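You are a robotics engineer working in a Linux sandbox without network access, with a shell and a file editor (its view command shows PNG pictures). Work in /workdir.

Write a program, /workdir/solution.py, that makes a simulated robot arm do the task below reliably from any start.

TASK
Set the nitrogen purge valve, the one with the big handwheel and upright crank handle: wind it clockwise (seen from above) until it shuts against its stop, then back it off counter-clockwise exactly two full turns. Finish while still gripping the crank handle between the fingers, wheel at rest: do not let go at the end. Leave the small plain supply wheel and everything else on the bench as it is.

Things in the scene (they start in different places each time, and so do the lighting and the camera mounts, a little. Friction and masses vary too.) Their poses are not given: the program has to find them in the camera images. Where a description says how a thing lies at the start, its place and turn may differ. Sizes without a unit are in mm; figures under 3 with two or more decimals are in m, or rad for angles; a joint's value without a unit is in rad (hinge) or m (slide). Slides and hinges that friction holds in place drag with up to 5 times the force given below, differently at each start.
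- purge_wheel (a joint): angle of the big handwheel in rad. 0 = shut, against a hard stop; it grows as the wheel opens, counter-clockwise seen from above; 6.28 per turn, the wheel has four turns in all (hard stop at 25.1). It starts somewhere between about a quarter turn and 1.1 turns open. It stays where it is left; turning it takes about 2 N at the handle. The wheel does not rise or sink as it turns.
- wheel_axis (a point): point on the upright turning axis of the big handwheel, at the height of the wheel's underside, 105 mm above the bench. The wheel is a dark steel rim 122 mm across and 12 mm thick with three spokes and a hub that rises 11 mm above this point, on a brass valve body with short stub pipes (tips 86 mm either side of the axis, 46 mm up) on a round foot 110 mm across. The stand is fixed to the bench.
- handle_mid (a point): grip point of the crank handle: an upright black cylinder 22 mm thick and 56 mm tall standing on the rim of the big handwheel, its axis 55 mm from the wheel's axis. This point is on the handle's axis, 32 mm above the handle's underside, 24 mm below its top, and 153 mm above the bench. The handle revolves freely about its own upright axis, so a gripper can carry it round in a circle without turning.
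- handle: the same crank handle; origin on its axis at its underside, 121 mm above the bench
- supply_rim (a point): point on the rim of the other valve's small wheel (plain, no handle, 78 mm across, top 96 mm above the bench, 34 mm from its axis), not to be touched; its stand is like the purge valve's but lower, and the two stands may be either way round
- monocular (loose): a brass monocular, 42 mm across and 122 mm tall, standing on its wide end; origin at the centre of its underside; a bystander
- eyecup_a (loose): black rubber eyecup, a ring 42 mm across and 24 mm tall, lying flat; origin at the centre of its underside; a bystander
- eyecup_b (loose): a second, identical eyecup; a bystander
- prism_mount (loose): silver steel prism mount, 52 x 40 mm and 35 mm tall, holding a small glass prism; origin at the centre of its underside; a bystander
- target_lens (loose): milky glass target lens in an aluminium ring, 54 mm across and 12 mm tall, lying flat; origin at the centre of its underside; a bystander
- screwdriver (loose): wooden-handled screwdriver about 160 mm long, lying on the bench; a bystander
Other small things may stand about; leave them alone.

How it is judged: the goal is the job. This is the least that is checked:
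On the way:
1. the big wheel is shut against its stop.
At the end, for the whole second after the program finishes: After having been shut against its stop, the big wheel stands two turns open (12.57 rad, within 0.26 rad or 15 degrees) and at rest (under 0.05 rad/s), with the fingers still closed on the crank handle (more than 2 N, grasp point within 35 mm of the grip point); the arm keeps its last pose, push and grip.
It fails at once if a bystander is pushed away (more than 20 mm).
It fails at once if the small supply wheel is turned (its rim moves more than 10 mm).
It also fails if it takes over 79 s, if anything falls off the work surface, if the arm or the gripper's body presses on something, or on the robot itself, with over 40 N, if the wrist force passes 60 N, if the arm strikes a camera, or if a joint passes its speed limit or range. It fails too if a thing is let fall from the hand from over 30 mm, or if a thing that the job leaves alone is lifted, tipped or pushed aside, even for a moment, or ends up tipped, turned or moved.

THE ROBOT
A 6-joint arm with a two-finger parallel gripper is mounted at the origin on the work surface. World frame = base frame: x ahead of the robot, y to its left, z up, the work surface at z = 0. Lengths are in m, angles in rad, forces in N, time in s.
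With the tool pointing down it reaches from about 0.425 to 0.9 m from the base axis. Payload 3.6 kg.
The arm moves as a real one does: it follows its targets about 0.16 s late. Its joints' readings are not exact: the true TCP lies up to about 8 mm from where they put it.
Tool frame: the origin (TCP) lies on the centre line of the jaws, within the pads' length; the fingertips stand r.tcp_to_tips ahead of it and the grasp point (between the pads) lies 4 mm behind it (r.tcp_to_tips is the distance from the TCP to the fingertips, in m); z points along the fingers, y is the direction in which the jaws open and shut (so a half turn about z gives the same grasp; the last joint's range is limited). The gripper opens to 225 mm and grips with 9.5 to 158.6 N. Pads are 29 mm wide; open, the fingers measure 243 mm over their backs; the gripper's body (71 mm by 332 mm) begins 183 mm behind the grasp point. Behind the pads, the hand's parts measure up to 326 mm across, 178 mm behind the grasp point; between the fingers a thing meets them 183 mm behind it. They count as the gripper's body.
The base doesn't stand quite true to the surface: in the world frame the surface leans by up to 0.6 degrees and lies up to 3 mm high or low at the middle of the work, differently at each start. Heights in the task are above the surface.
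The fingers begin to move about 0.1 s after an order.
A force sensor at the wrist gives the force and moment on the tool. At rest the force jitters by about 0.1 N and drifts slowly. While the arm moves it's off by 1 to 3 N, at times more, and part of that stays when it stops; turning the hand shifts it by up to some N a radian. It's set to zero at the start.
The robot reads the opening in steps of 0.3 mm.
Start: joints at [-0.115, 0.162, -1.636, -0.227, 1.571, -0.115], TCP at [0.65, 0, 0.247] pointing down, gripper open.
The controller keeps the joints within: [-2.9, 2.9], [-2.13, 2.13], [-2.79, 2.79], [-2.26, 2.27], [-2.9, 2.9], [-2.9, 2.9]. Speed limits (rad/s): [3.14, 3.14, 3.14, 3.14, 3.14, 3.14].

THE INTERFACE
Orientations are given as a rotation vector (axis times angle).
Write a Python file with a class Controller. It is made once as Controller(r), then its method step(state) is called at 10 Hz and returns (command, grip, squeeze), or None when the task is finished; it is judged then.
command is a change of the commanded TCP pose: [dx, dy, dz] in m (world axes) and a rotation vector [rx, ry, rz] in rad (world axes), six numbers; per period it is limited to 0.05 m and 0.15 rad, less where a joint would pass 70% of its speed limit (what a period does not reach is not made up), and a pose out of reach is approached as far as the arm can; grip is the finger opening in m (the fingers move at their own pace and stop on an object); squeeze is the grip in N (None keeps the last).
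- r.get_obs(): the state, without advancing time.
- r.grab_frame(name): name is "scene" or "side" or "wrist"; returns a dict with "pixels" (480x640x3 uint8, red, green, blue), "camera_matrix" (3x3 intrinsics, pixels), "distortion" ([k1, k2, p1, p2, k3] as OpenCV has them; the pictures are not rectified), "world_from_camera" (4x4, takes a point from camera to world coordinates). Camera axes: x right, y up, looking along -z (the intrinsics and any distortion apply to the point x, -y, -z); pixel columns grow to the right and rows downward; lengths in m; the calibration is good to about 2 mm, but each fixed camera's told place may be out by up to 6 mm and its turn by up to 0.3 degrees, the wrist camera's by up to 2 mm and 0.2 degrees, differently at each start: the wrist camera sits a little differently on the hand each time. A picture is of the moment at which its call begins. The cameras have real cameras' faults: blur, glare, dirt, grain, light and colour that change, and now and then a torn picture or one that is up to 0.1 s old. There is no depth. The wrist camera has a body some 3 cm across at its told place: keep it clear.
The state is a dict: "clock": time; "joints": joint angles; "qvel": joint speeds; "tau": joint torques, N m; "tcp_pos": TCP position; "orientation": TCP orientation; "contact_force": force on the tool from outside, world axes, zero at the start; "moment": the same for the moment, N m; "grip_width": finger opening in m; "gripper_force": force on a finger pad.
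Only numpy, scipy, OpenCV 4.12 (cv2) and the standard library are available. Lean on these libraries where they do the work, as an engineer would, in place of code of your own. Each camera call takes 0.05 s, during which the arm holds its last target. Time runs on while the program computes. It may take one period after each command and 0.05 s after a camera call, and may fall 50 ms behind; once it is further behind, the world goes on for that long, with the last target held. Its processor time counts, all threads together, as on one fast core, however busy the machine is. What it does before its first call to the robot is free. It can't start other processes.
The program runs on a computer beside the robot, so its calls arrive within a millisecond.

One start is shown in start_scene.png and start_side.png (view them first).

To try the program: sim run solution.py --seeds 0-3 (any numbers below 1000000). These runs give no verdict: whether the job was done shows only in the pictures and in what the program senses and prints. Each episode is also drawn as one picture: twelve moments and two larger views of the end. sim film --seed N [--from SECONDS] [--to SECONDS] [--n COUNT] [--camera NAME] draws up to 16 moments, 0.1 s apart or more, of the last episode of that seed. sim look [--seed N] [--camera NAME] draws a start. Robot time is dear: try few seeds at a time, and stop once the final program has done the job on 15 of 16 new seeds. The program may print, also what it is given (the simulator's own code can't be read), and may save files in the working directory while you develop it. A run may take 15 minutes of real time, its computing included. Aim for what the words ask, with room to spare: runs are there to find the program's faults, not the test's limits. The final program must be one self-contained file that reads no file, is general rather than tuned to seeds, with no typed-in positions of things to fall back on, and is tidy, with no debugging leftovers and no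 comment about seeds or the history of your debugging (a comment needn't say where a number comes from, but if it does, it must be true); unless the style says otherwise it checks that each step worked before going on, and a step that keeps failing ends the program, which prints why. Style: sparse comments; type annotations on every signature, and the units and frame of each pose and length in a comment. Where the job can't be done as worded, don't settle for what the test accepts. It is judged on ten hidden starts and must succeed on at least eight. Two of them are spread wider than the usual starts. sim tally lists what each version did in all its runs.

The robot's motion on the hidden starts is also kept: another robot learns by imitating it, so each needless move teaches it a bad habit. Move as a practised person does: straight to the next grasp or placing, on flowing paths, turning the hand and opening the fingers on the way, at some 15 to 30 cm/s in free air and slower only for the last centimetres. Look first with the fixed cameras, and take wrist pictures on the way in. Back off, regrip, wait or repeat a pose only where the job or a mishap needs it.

View /workdir/start_scene.png

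View /workdir/start_side.png

```bash
cd /workdir; ls -la; sim --help; sim run --help; sim look --help; nproc; python3 -c "import cv2,scipy,numpy;print(cv2.__version__,scipy.__version__,numpy.__version__)"
```

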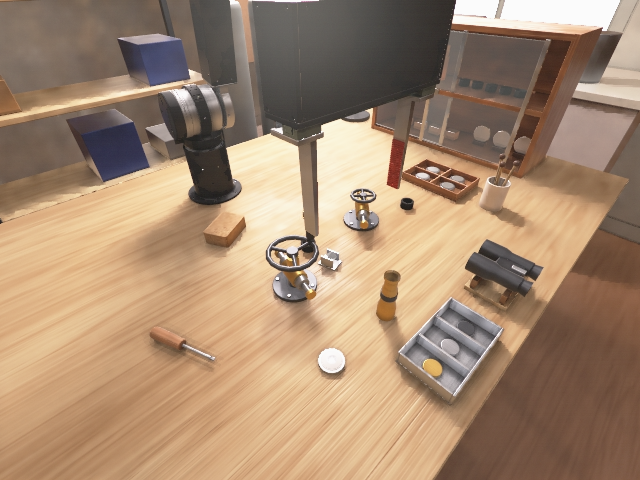

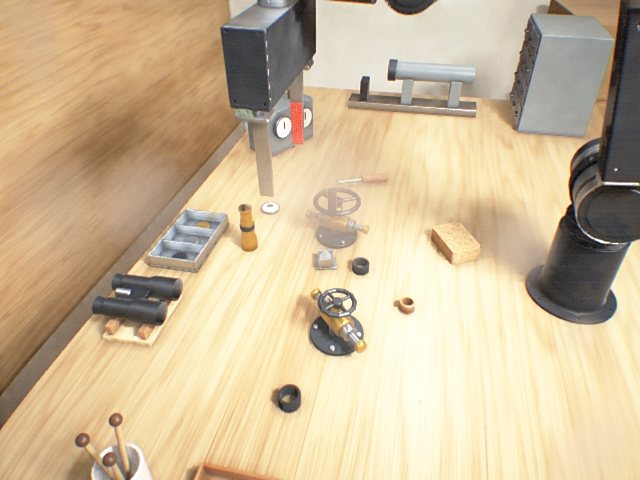

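```text
total 840
drwxr-xr-x  3 agent agent   4096 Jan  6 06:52 .
drwxr-xr-x 23 root  root    4096 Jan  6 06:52 ..
drwxr-xr-x  2 agent agent   4096 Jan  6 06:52 pics
-rw-r--r--  1 agent agent 423935 Jan  1  1970 start_scene.png
-rw-r--r--  1 agent agent 420402 Jan  1  1970 start_side.png
usage: sim [-h] {run,look,film,tally} ...

positional arguments:
  {run,look,film,tally}

options:
  -h, --help            show this help message and exit
usage: sim run [-h] [--seeds SEEDS] [--film] program

positional arguments:
  program

options:
  -h, --help     show this help message and exit
  --seeds SEEDS
  --film
usage: sim look [-h] [--seed SEED] [--camera CAMERA]

options:
  -h, --help       show this help message and exit
  --seed SEED
  --camera CAMERA
4
4.12.0 1.16.1 2.3.5
```

```bash
cd /workdir; sim film --help; sim look --seed 1; sim look --seed 1 --camera wrist; ls pics
cat > probe.py <<'E'
import numpy as np, pickle, cv2, time, os
class Controller:
    def __init__(self, r):
        self.r=r
    def step(self, s):
        d={n:self.r.grab_frame(n) for n in ("scene","side","wrist")}
        d['s']=s
        os.makedirs('d',exist_ok=True)
        k=len(os.listdir('d'))
        pickle.dump(d,open(f'd/p{k}_{os.getpid()}.pkl','wb'))
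        np.set_printoptions(precision=4,suppress=True)
        print(s, self.r.tcp_to_tips, [a for a in dir(self.r) if a[0]!='_'])
        for n in ("scene","side","wrist"):
            print(n,{k:v for k,v in d[n].items() if k!='pixels'})
        return None
E
sim run probe.py --seeds 0-1; ls d
```

```text
usage: sim film [-h] [--seed SEED] [--from START] [--to STOP] [--n N]
                [--camera CAMERA]

options:
  -h, --help       show this help message and exit
  --seed SEED
  --from START
  --to STOP
  --n N
  --camera CAMERA
picture: /workdir/pics/look_1.png
picture: /workdir/pics/look_2.png
look_1.png
look_2.png
seed 0: ran (1.45 s)
  peaks (forces smoothed over 0.04 s; joint_speed as a share of its limit): {'wrist_N': 0.28, 'joint_speed': 0.0}
  printed:
    {'clock': 0.0, 'joints': array([-0.1153,  0.1618, -1.6363, -0.2264,  1.5708, -0.1153]), 'qvel': array([ 0.001 , -0.0005, -0.0017, -0.0012, -0.0017, -0.0001]), 'tau': array([ -0.2459, -59.6387,  40.83  , -11.1508,  -0.0674,   0.0235]), 'tcp_pos': array([0.6497, 0.    , 0.246 ]), 'orientation': array([-3.1415, -0.    ,  0.0014]), 'contact_force': array([0., 0., 0.]), 'moment': array([-0.0001, -0.001 ,  0.0006]), 'gripper_force': 0.0, 'grip_width': 0.22479600000000002} 0.008 ['Unreachable', 'get_obs', 'grab_frame', 'tcp_to_tips']
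    scene {'camera_matrix': array([[327.9556,   0.    , 319.5   ],
           [  0.    , 327.9556, 239.5   ],
           [  0.    ,   0.    ,   1.    ]]), 'distortion': array([-0.0058,  0.0002,  0.    ,  0.    ,  0.    ]), 'world_from_camera': array([[ 0.6908, -0.4935,  0.5284,  0.9629],
           [ 0.723 ,  0.4655, -0.5105, -0.4114],
           [ 0.0059,  0.7347,  0.6783,  0.6334],
           [ 0.    ,  0.    ,  0.    ,  1.    ]])}
    side {'camera_matrix': array([[474.3,   0. , 326.2],
           [  0. , 474.3, 212.1],
           [  0. ,   0. ,   1. ]]), 'distortion': array([ 0.16, -0.22,  0.  ,  0.  ,  0.  ]), 'world_from_camera': array([[-0.9684,  0.1533, -0.1969,  0.3416],
           [-0.2491, -0.545 ,  0.8006,  0.889 ],
           [ 0.0154,  0.8243,  0.566 ,  0.76  ],
           [ 0.    ,  0.    ,  0.    ,  1.    ]])}
    wrist {'camera_matrix': array([[428.8267,   0.    , 319.5   ],
           [  0.    , 431.72  , 239.5   ],
           [  0.    ,   0.    ,   1.    ]]), 'distortion': array([-0.0654,  0.06  ,  0.    ,  0.    ,  0.    ]), 'world_from_camera': array([[-0.0002,  0.9725,  0.2331,  0.7461],
           [-1.    , -0.0002, -0.    , -0.0191],
           [ 0.    , -0.2331,  0.9725,  0.5323],
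           [ 0.    ,  0.    ,  0.    ,  1.    ]])}
seed 1: ran (1.45 s)
  peaks (forces smoothed over 0.04 s; joint_speed as a share of its limit): {'wrist_N': 0.26, 'joint_speed': 0.0}
  printed:
    {'clock': 0.0, 'joints': array([-0.1153,  0.1618, -1.6363, -0.2264,  1.5708, -0.1153]), 'qvel': array([-0.0003,  0.0003, -0.0017,  0.0004,  0.0019,  0.0016]), 'tau': array([  0.0531, -59.2918,  40.9294, -11.1746,   0.0295,   0.0543]), 'tcp_pos': array([0.6497, 0.    , 0.246 ]), 'orientation': array([-3.1415,  0.    ,  0.0014]), 'contact_force': array([0., 0., 0.]), 'moment': array([0.0121, 0.0081, 0.0046]), 'gripper_force': 0.0, 'grip_width': 0.22479600000000002} 0.008 ['Unreachable', 'get_obs', 'grab_frame', 'tcp_to_tips']
    scene {'camera_matrix': array([[327.9556,   0.    , 319.5   ],
           [  0.    , 327.9556, 239.5   ],
           [  0.    ,   0.    ,   1.    ]]), 'distortion': array([-0.0058,  0.0002,  0.    ,  0.    ,  0.    ]), 'world_from_camera': array([[ 0.712 , -0.4482,  0.5406,  0.9705],
           [ 0.7022,  0.4529, -0.5494, -0.429 ],
           [ 0.0014,  0.7707,  0.6372,  0.5913],
           [ 0.    ,  0.    ,  0.    ,  1.    ]])}
    side {'camera_matrix': array([[474.3,   0. , 326.2],
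           [  0. , 474.3, 212.1],
           [  0. ,   0. ,   1. ]]), 'distortion': array([ 0.16, -0.22,  0.  ,  0.  ,  0.  ]), 'world_from_camera': array([[-0.975 ,  0.1185, -0.1879,  0.3474],
           [-0.2219, -0.5569,  0.8004,  0.908 ],
           [-0.0098,  0.8221,  0.5693,  0.7678],
           [ 0.    ,  0.    ,  0.    ,  1.    ]])}
    wrist {'camera_matrix': array([[428.8267,   0.    , 319.5   ],
           [  0.    , 431.72  , 239.5   ],
           [  0.    ,   0.    ,   1.    ]]), 'distortion': array([-0.0654,  0.06  ,  0.    ,  0.    ,  0.    ]), 'world_from_camera': array([[-0.0002,  0.9725,  0.2331,  0.7461],
           [-1.    , -0.0002, -0.    , -0.0191],
           [ 0.0001, -0.2331,  0.9725,  0.5323],
           [ 0.    ,  0.    ,  0.    ,  1.    ]])}
2 run
p0_986.pkl
p1_985.pkl
```

```bash
cd /workdir; sim run probe.py --seeds 2-15 >/dev/null; ls d; cat > mont.py <<'E'
import pickle,glob,cv2,numpy as np
fs=sorted(glob.glob('d/p*.pkl'),key=lambda f:int(f.split('_')[1][:-4]))
for n in ('scene','side','wrist'):
    ims=[pickle.load(open(f,'rb'))[n]['pixels'][...,::-1] for f in fs]
    for j in range(2):
        a=ims[8*j:8*j+8]+[np.zeros_like(ims[0])]
        cv2.imwrite(f'm_{n}{j}.png',np.vstack([np.hstack(a[i*3:i*3+3]) for i in range(3)]))
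E
python3 mont.py
```

View /workdir/m_scene0.png

View /workdir/m_side0.png

View /workdir/m_wrist0.png

```text
p0_986.pkl
p10_2557.pkl
p11_2563.pkl
p12_2566.pkl
p13_2560.pkl
p14_3180.pkl
p15_3177.pkl
p1_985.pkl
p2_1323.pkl
p3_1318.pkl
p4_1320.pkl
p5_1315.pkl
p6_1943.pkl
p7_1937.pkl
p8_1940.pkl
p9_1946.pkl
```

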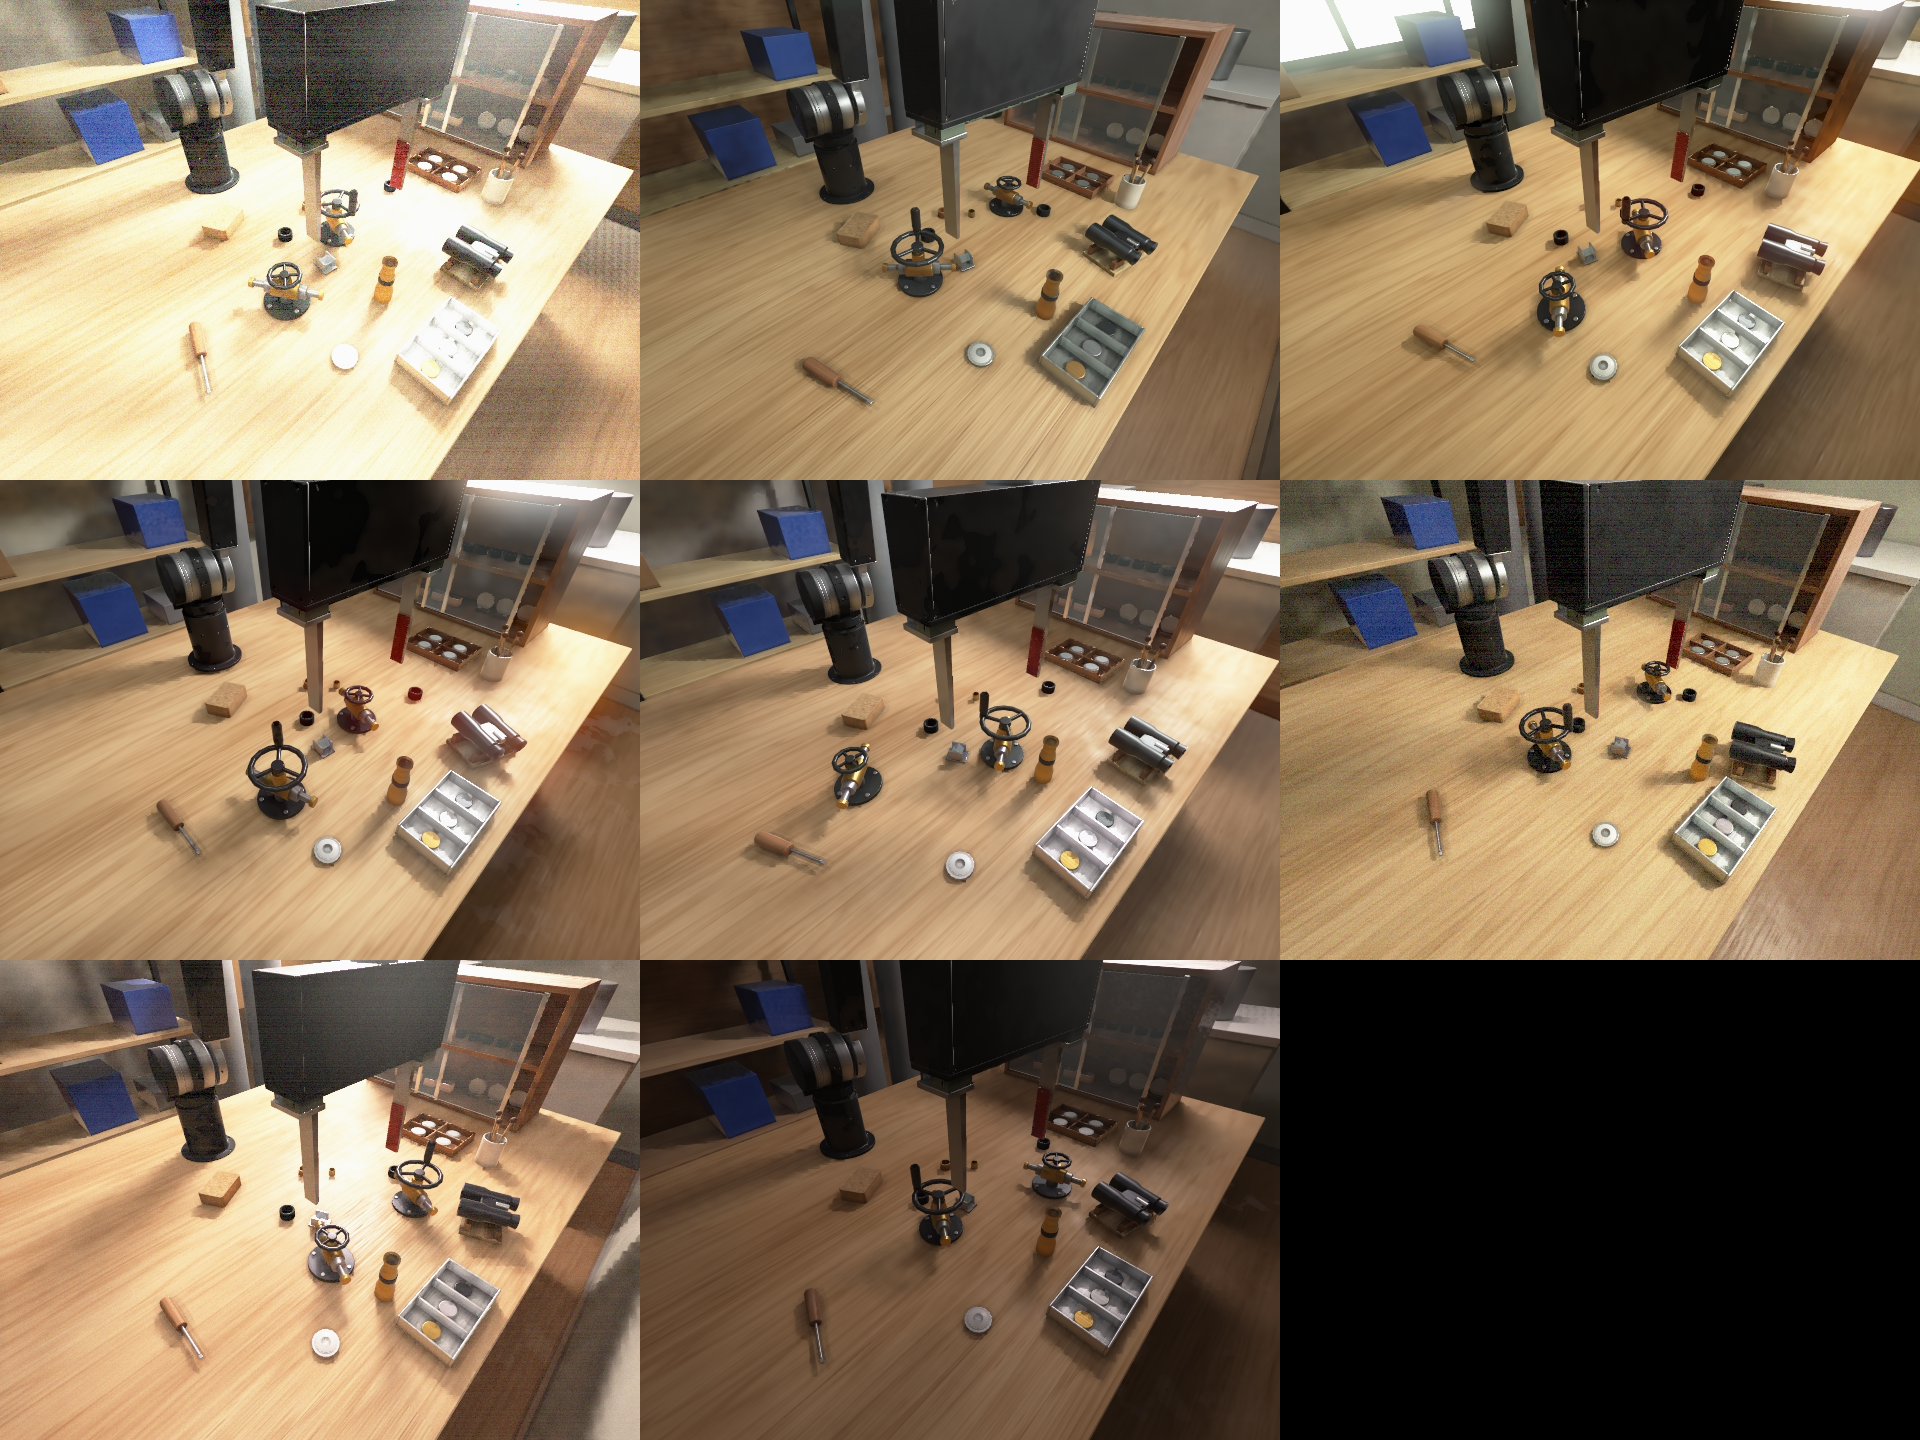

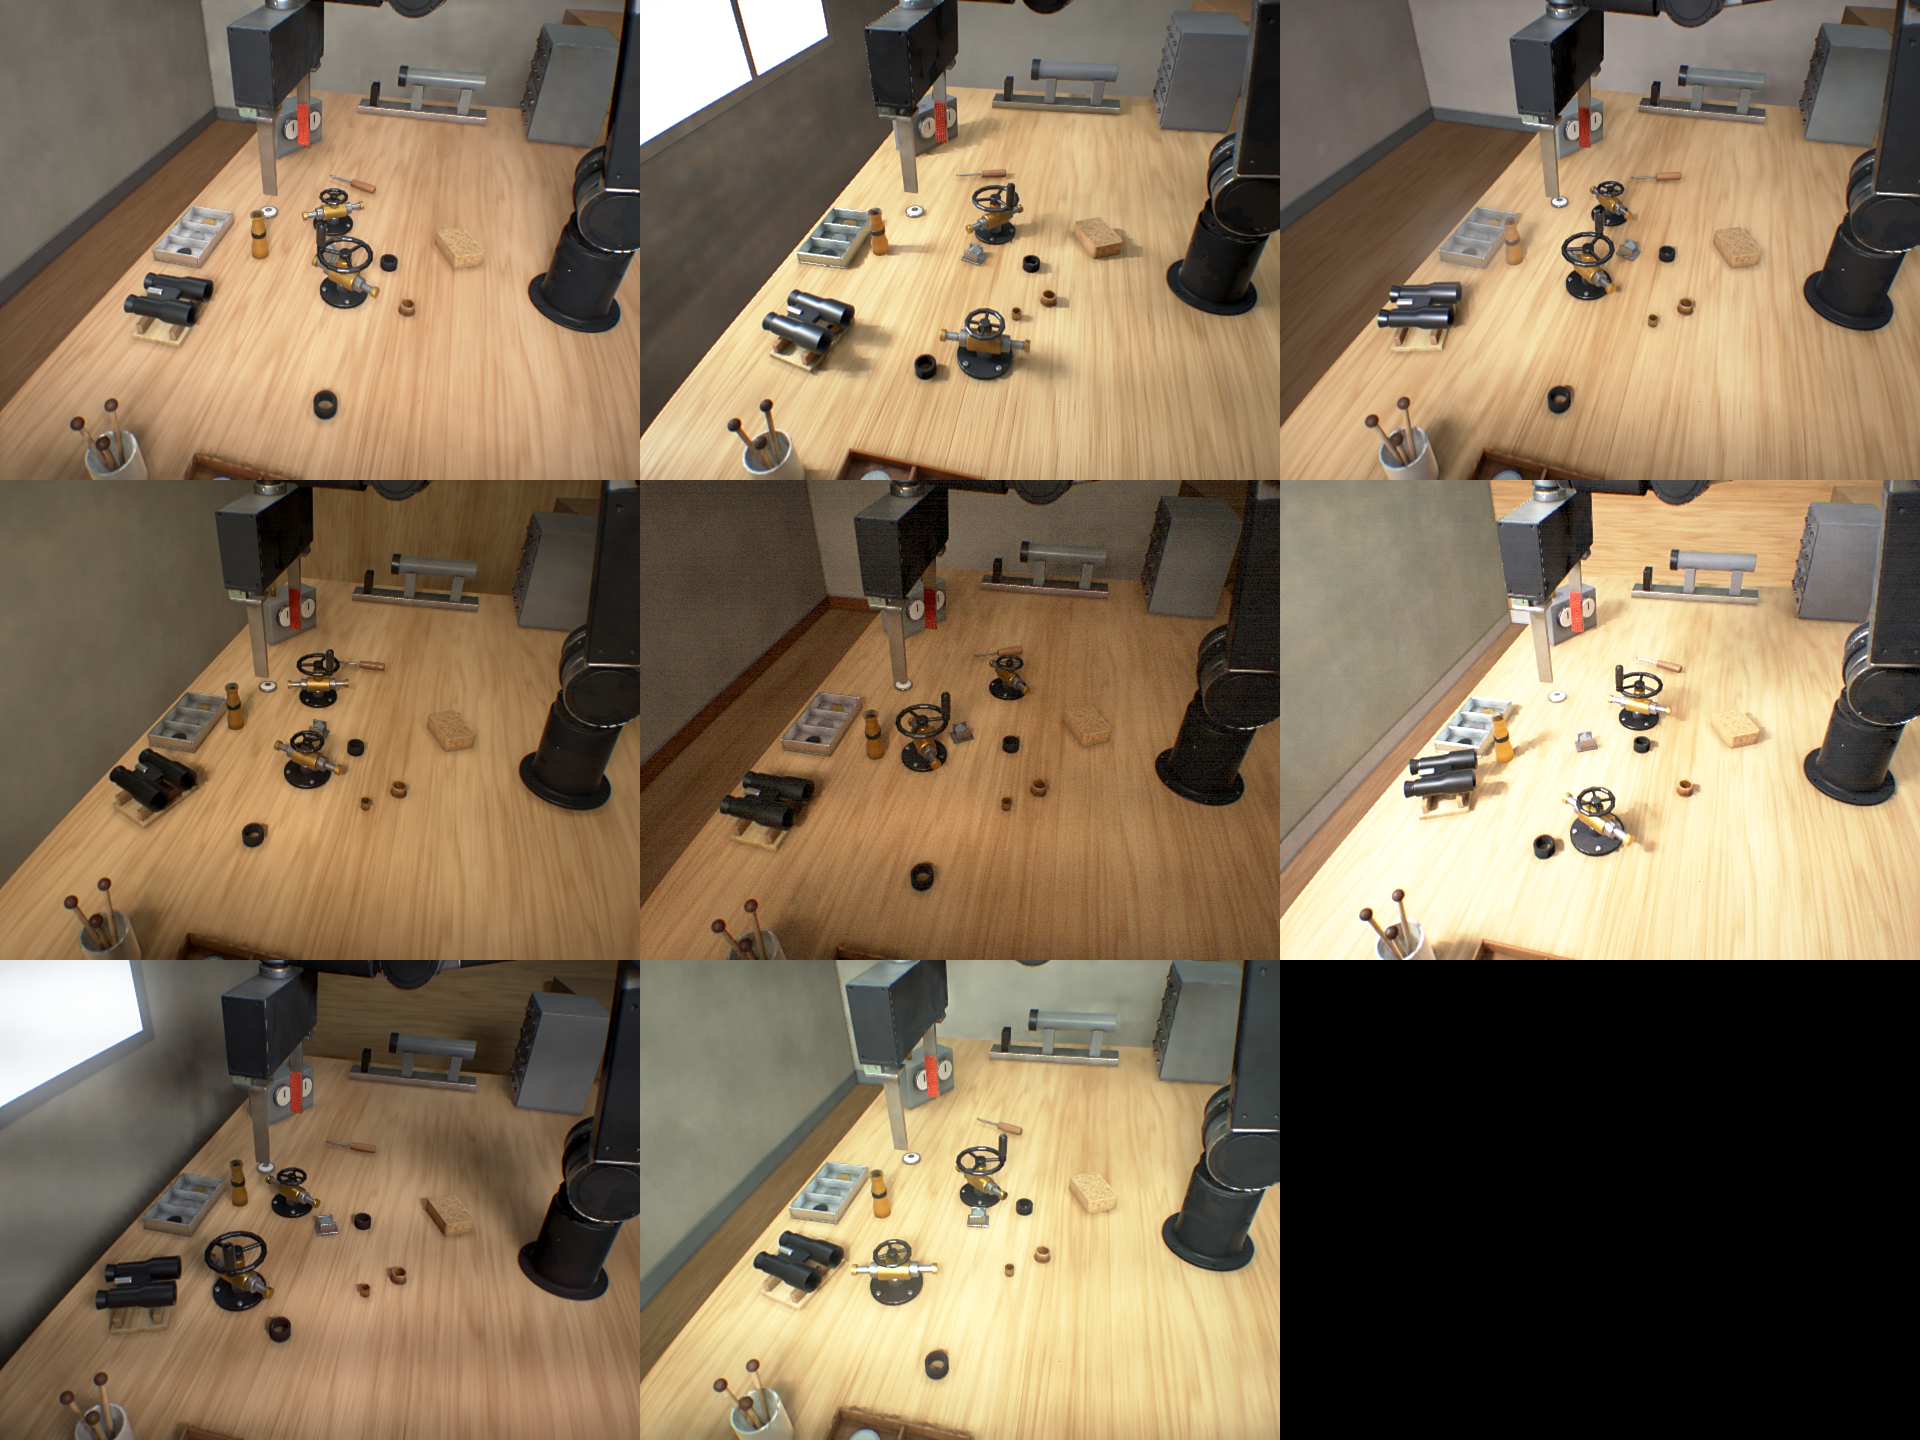

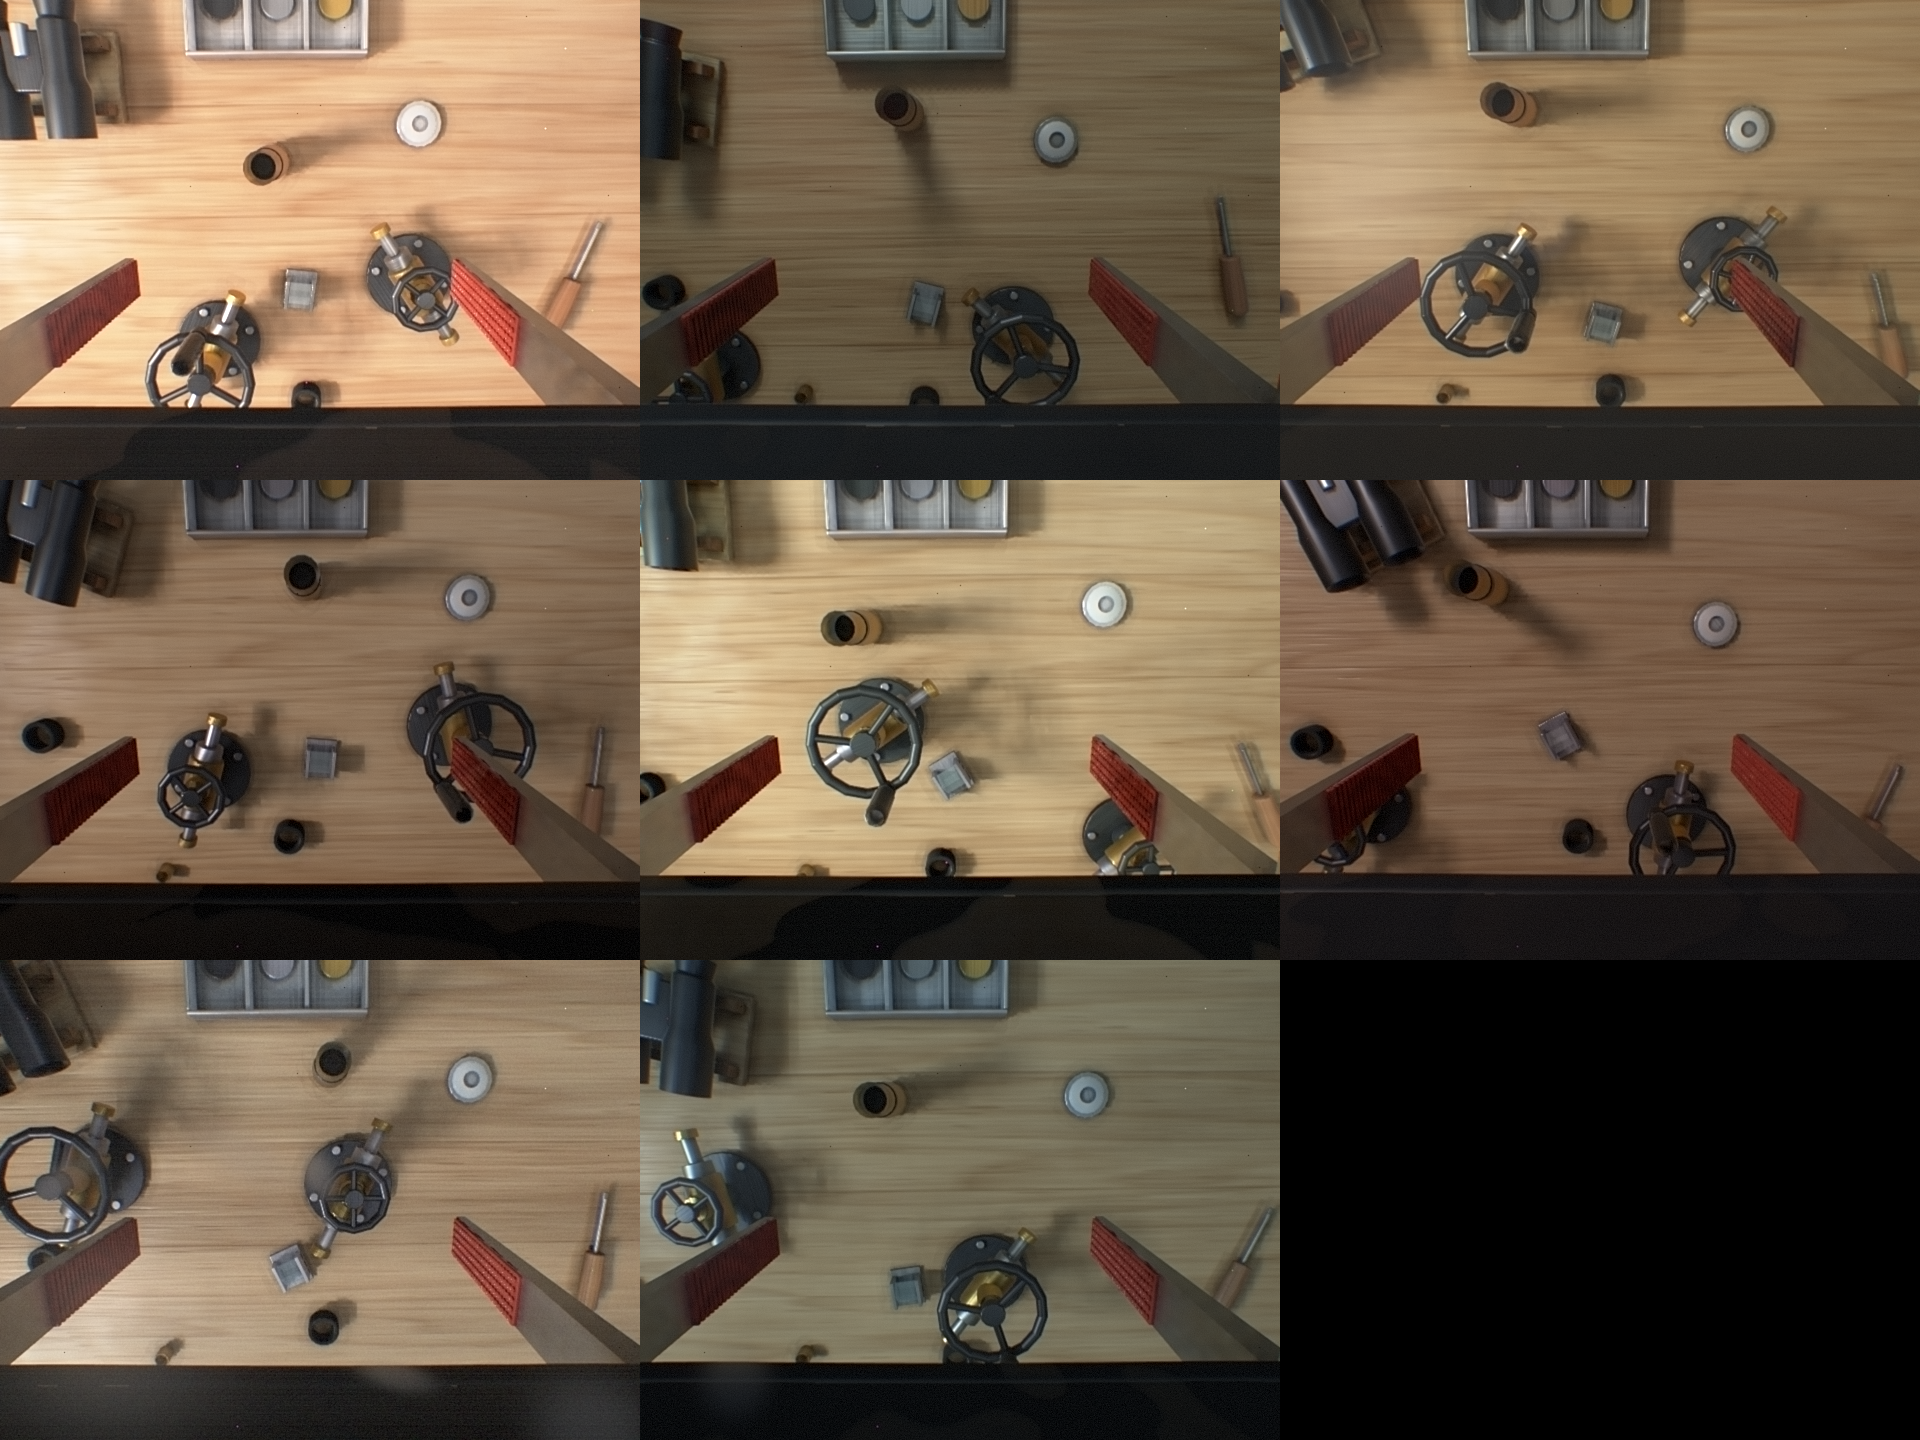

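```bash
cd /workdir; cat > vis.py <<'E'
from __future__ import annotations

from typing import Any, Optional

import cv2
import numpy as np
from scipy.ndimage import map_coordinates
from scipy.spatial.transform import Rotation

cv2.setNumThreads(1)

# Valve geometry, m; heights are above the bench.
CRANK_RADIUS = 0.055
RIM_RADIUS, RIM_Z, RIM_TUBE = 0.054, 0.111, 0.006
SPOKE_TUBE = 0.004
HANDLE_TUBE, HANDLE_BOTTOM, HANDLE_TOP = 0.011, 0.121, 0.177
SEARCH_LOW, SEARCH_HIGH, SEARCH_STEP = np.array([0.3, -0.5]), np.array([0.95, 0.5]), 0.003
UP = np.array([0.0, 0.0, 1.0])


def radial(angle: np.ndarray | float) -> np.ndarray:
    """Level unit vector(s), world frame, at an angle (rad) counter-clockwise from x."""
    return np.stack([np.cos(angle), np.sin(angle), np.zeros_like(angle)], axis=-1)


def grid(half: float, step: float) -> np.ndarray:
    """Square grid of level offsets (n, 3), m, world axes."""
    ticks = np.arange(-half, half + step / 2, step)
    x, y = np.meshgrid(ticks, ticks)
    return np.stack([x.ravel(), y.ravel(), np.zeros(x.size)], axis=-1)


class View:
    """One calibrated picture, as log brightness that can be sampled at world points."""

    def __init__(self, frame: dict[str, Any]) -> None:
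        pose = np.asarray(frame["world_from_camera"])
        self.origin = pose[:3, 3]  # m, world frame
        self.axes = pose[:3, :3] * [1, -1, -1]  # OpenCV camera axes, world frame
        self.matrix = np.asarray(frame["camera_matrix"])
        self.distortion = np.asarray(frame["distortion"])
        red = frame["pixels"][..., 0].astype(np.float32)
        self.shade = np.log(cv2.GaussianBlur(red, (0, 0), 0.7) + 12)

    def project(self, points: np.ndarray) -> np.ndarray:
        local = (points - self.origin) @ self.axes
        xy = local[..., :2] / np.maximum(local[..., 2:], 1e-3)
        r2 = np.minimum((xy**2).sum(-1, keepdims=True), 1.0)
        k1, k2, _, _, k3 = self.distortion
        xy = xy * (1 + r2 * (k1 + r2 * (k2 + r2 * k3)))
        return xy * np.diag(self.matrix)[:2] + self.matrix[:2, 2]

    def sample(self, points: np.ndarray) -> np.ndarray:
        """Log brightness at points (..., 3), m, world frame; NaN outside the picture."""
        u, v = np.moveaxis(self.project(points), -1, 0)
        return map_coordinates(self.shade, [v, u], order=1, cval=np.nan)

    def across(self, points: np.ndarray, along: np.ndarray) -> np.ndarray:
        side = np.cross(along, points - self.origin)
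        return side / np.linalg.norm(side, axis=-1, keepdims=True)

    def tube_score(self, points: np.ndarray, along: np.ndarray, radius: float, shifts: np.ndarray) -> np.ndarray:
        """Evidence, -1..1, of a dark tube through points (..., n, 3) for each of shifts (m, 3)."""
        pixel = np.linalg.norm(points.reshape(-1, 3).mean(0) - self.origin) / self.matrix[0, 0]
        gap = max(1.3 * pixel, 0.002)
        offsets = np.array([-radius - gap, gap - radius, radius - gap, radius + gap])
        probes = points[..., None, :] + self.across(points, along)[..., None, :] * offsets[:, None]
        shade = self.sample(probes + shifts.reshape((-1,) + (1,) * (probes.ndim - 1) + (3,)))
        contrast = shade[..., [0, 3]] - shade[..., [1, 2]]
        return np.nan_to_num(np.tanh(contrast / 0.4)).mean(axis=(-1, -2))

    def rim_score(self, centre: np.ndarray, shifts: np.ndarray) -> np.ndarray:
        angles = np.linspace(0, 2 * np.pi, 48, endpoint=False)
        points = centre + RIM_RADIUS * radial(angles) + RIM_Z * UP
        return self.tube_score(points, radial(angles + np.pi / 2), RIM_TUBE, shifts)

    def handle_score(self, centre: np.ndarray, angles: np.ndarray) -> np.ndarray:
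        heights = np.linspace(HANDLE_BOTTOM + 0.008, HANDLE_TOP - 0.003, 10)
        points = centre + CRANK_RADIUS * radial(angles)[:, None] + heights[:, None] * UP
        return self.tube_score(points, UP, HANDLE_TUBE, np.zeros((1, 3)))[0]

    def spoke_score(self, centre: np.ndarray, angles: np.ndarray) -> np.ndarray:
        along = np.repeat(radial(angles[:, None] + np.arange(3) * 2 * np.pi / 3), 6, axis=1)
        points = centre + along * np.tile(np.linspace(0.018, 0.044, 6), 3)[:, None] + RIM_Z * UP
        return self.tube_score(points, along, SPOKE_TUBE, np.zeros((1, 3)))[0]

    def rim_map(self) -> np.ndarray:
        """Rim evidence for every axis place in the search area (rows: x, columns: y)."""
        x, y = np.meshgrid(*map(np.arange, SEARCH_LOW, SEARCH_HIGH, [SEARCH_STEP] * 2), indexing="ij")
        plan = self.sample(np.stack([x, y, np.full_like(x, RIM_Z)], axis=-1)).astype(np.float32)
        sight = np.append((SEARCH_LOW + SEARCH_HIGH) / 2, RIM_Z) - self.origin
        def shifted(offset: np.ndarray) -> np.ndarray:
            move = np.array([[1, 0, -offset[1] / SEARCH_STEP], [0, 1, -offset[0] / SEARCH_STEP]])
            return cv2.warpAffine(plan, move, plan.shape[::-1], borderValue=np.nan)
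        total = np.zeros_like(plan)
        spokes = radial(np.linspace(0, 2 * np.pi, 32, endpoint=False))
        for out in spokes:
            width = RIM_TUBE * np.hypot(1, sight @ out / sight[2]) + 0.005
            sides = np.minimum(shifted(out * (RIM_RADIUS - width)), shifted(out * (RIM_RADIUS + width)))
            total += np.nan_to_num(np.clip((sides - shifted(out * RIM_RADIUS)) / 0.4, -0.3, 1))
        return total / len(spokes)

    def fit_rim(self, guess: np.ndarray, reach: float) -> tuple[np.ndarray, float]:
        centre = guess
        for shifts in (grid(reach, 0.002), grid(0.002, 0.0005)):
            scores = self.rim_score(centre, shifts)
            centre = centre + shifts[scores.argmax()]
        return centre, float(scores.max())
E
cat > t1.py <<'E'
import pickle,glob,time,sys
from vis import *
np.set_printoptions(precision=3,suppress=True,linewidth=200)
fs=sorted(glob.glob('d/p*.pkl'),key=lambda f:int(f.split('_')[1][:-4]))
rows=[]
for f in fs:
    d=pickle.load(open(f,'rb')); t=time.process_time()
    vs=[View(d[n]) for n in ('scene','side','wrist')]
    ms=[cv2.dilate(v.rim_map(),np.ones((5,5))) for v in vs]
    m=cv2.GaussianBlur(sum(np.maximum(x,0) for x in ms),(0,0),1)
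    ij=np.unravel_index(m.argmax(),m.shape); c=np.append(SEARCH_LOW+SEARCH_STEP*np.array(ij),0)
    m2=m.copy(); cv2.circle(m2,(int(ij[1]),int(ij[0])),10,0,-1)
    fits=[v.fit_rim(c,0.014) for v in vs]
    A=np.radians(np.arange(0,360,3.))
    hs=[v.handle_score(cc,A) for v,(cc,_) in zip(vs,fits)]
    ss=[v.spoke_score(cc,A) for v,(cc,_) in zip(vs,fits)]
    tot=sum(hs)+sum(ss); a=A[tot.argmax()]
    sec=tot[np.abs((A-a+np.pi)%(2*np.pi)-np.pi)>0.6].max()
    print(f[2:9],c[:2],'%.2f/%.2f'%(m.max(),m2.max()),np.array([x[ij] for x in ms]),*[(1000*(cc-c)[:2]).round(1) for cc,s in fits],np.array([s for _,s in fits]),'ang %.0f %.2f/%.2f'%(np.degrees(a),tot.max(),sec),[int(h.argmax()*3) for h in hs],[int(h.argmax()*3%120) for h in ss],'%.2f'%(time.process_time()-t))
    r=[]
    for n,v,(cc,_) in zip(('scene','side','wrist'),vs,fits):
        p=v.project(cc+0.12*UP); k=4 if n!='wrist' else 1.6
        M=np.array([[k,0,110-k*p[0]],[0,k,110-k*p[1]]]); im=cv2.warpAffine(d[n]['pixels'][...,::-1],M,(220,220))
        for q in list(cc+RIM_RADIUS*radial(A[::5])+RIM_Z*UP)+[cc+0.055*radial(a)+z*UP for z in (.121,.15,.177)]:
            cv2.circle(im,tuple((M@np.append(v.project(q),1)).round().astype(int)),1,(0,255,0),-1)
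        r.append(im)
    rows.append(np.hstack(r))
while len(rows)%3: rows.append(rows[0]*0)
cv2.imwrite('o.png',np.vstack([np.hstack(rows[i:i+3]) for i in range(0,len(rows),3)]))
E
python3 t1.py
```

View /workdir/o.png

```text
p1_985. [0.486 0.115] 1.66/0.38 [0.454 0.772 0.452] [-3. -2.] [ 3. -2.] [ 0.  -0.5] [0.447 0.801 0.457] ang 0 3.27/2.09 [0, 30, 282] [117, 117, 0] 0.25
p0_986. [ 0.507 -0.095] 1.65/0.45 [0.698 0.603 0.428] [ 7. -5.] [-2.  3.] [-1.   4.5] [0.775 0.714 0.653] ang 141 3.89/2.35 [141, 144, 333] [21, 24, 21] 0.14
p5_1315 [0.579 0.112] 2.19/0.35 [0.702 0.931 0.616] [ 0.5 -4.5] [7. 5.] [-5.  0.] [0.743 0.915 0.622] ang 258 3.79/2.14 [255, 261, 255] [21, 18, 18] 0.13
p3_1318 [ 0.615 -0.191] 1.97/0.35 [0.792 0.763 0.441] [ 3.  -2.5] [-1.  -0.5] [-2.  7.] [0.777 0.798 0.564] ang 141 4.06/2.56 [141, 108, 90] [21, 21, 18] 0.13
p4_1320 [0.621 0.079] 2.40/0.61 [0.927 0.799 0.701] [-3.5 -2.5] [2. 1.] [-0.5  1. ] [0.857 0.835 0.71 ] ang 204 4.68/2.27 [198, 207, 285] [81, 84, 84] 0.13
p2_1323 [ 0.495 -0.113] 1.98/0.49 [0.742 0.916 0.376] [ 0. -7.] [-4.  6.] [-1.   3.5] [0.809 0.89  0.468] ang 33 3.78/2.55 [42, 30, 27] [33, 33, 33] 0.13
p7_1937 [0.663 0.25 ] 2.25/0.44 [0.807 0.939 0.525] [ 3.5 -1. ] [ 4.  -0.5] [-5.  5.] [0.775 0.905 0.553] ang 102 3.14/2.37 [105, 168, 240] [102, 102, 102] 0.13
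p8_1940 [ 0.522 -0.056] 1.90/0.53 [0.51  0.813 0.591] [-0.5 -6. ] [ 4.  -0.5] [-1.5  2. ] [0.599 0.855 0.721] ang 198 3.83/3.09 [192, 201, 57] [78, 78, 78] 0.14
p6_1943 [0.456 0.196] 1.43/0.27 [0.471 0.887 0.269] [12.5 -6. ] [-6.  -1.5] [-8.5  9.5] [0.64  0.879 0.326] ang 258 3.15/1.99 [255, 222, 39] [21, 18, 18] 0.13
p9_1946 [0.525 0.004] 1.55/0.34 [0.583 0.761 0.438] [  0.5 -10. ] [ 2.5 11. ] [ 1. -6.] [0.634 0.872 0.577] ang 270 4.10/2.58 [264, 270, 270] [27, 30, 30] 0.14
p10_255 [0.579 0.127] 2.09/0.43 [0.815 0.856 0.473] [ 1.5 -4.5] [1.  2.5] [-4.  1.] [0.782 0.819 0.571] ang 3 4.61/2.18 [9, 0, 6] [0, 3, 3] 0.13
p13_256 [0.618 0.214] 1.83/0.32 [0.688 0.723 0.516] [ 1. -9.] [5.  6.5] [-5.5  4.5] [0.696 0.81  0.551] ang 240 3.72/2.12 [237, 240, 180] [3, 0, 0] 0.14
p11_256 [ 0.585 -0.149] 2.21/0.48 [0.778 0.89  0.571] [ 4. -2.] [3. 2.] [-3.  6.] [0.788 0.882 0.515] ang 339 3.76/2.46 [339, 339, 84] [99, 99, 99] 0.14
p12_256 [ 0.462 -0.095] 1.94/0.40 [0.763 0.88  0.304] [ 1.  -2.5] [-1.5  1.5] [1. 4.] [0.792 0.864 0.395] ang 33 3.99/2.27 [39, 27, 324] [33, 33, 33] 0.14
p15_317 [ 0.621 -0.119] 2.06/0.47 [0.77  0.885 0.422] [ 0. -2.] [4. 0.] [-1.   3.5] [0.764 0.866 0.544] ang 291 4.02/2.73 [291, 288, 3] [51, 48, 48] 0.13
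p14_318 [0.48  0.238] 1.43/0.45 [0.566 0.812 0.13 ] [ 3.5 -9. ] [-3.  6.] [-4.5  6. ] [0.713 0.866 0.282] ang 354 4.31/2.38 [0, 354, 357] [114, 114, 114] 0.13
```

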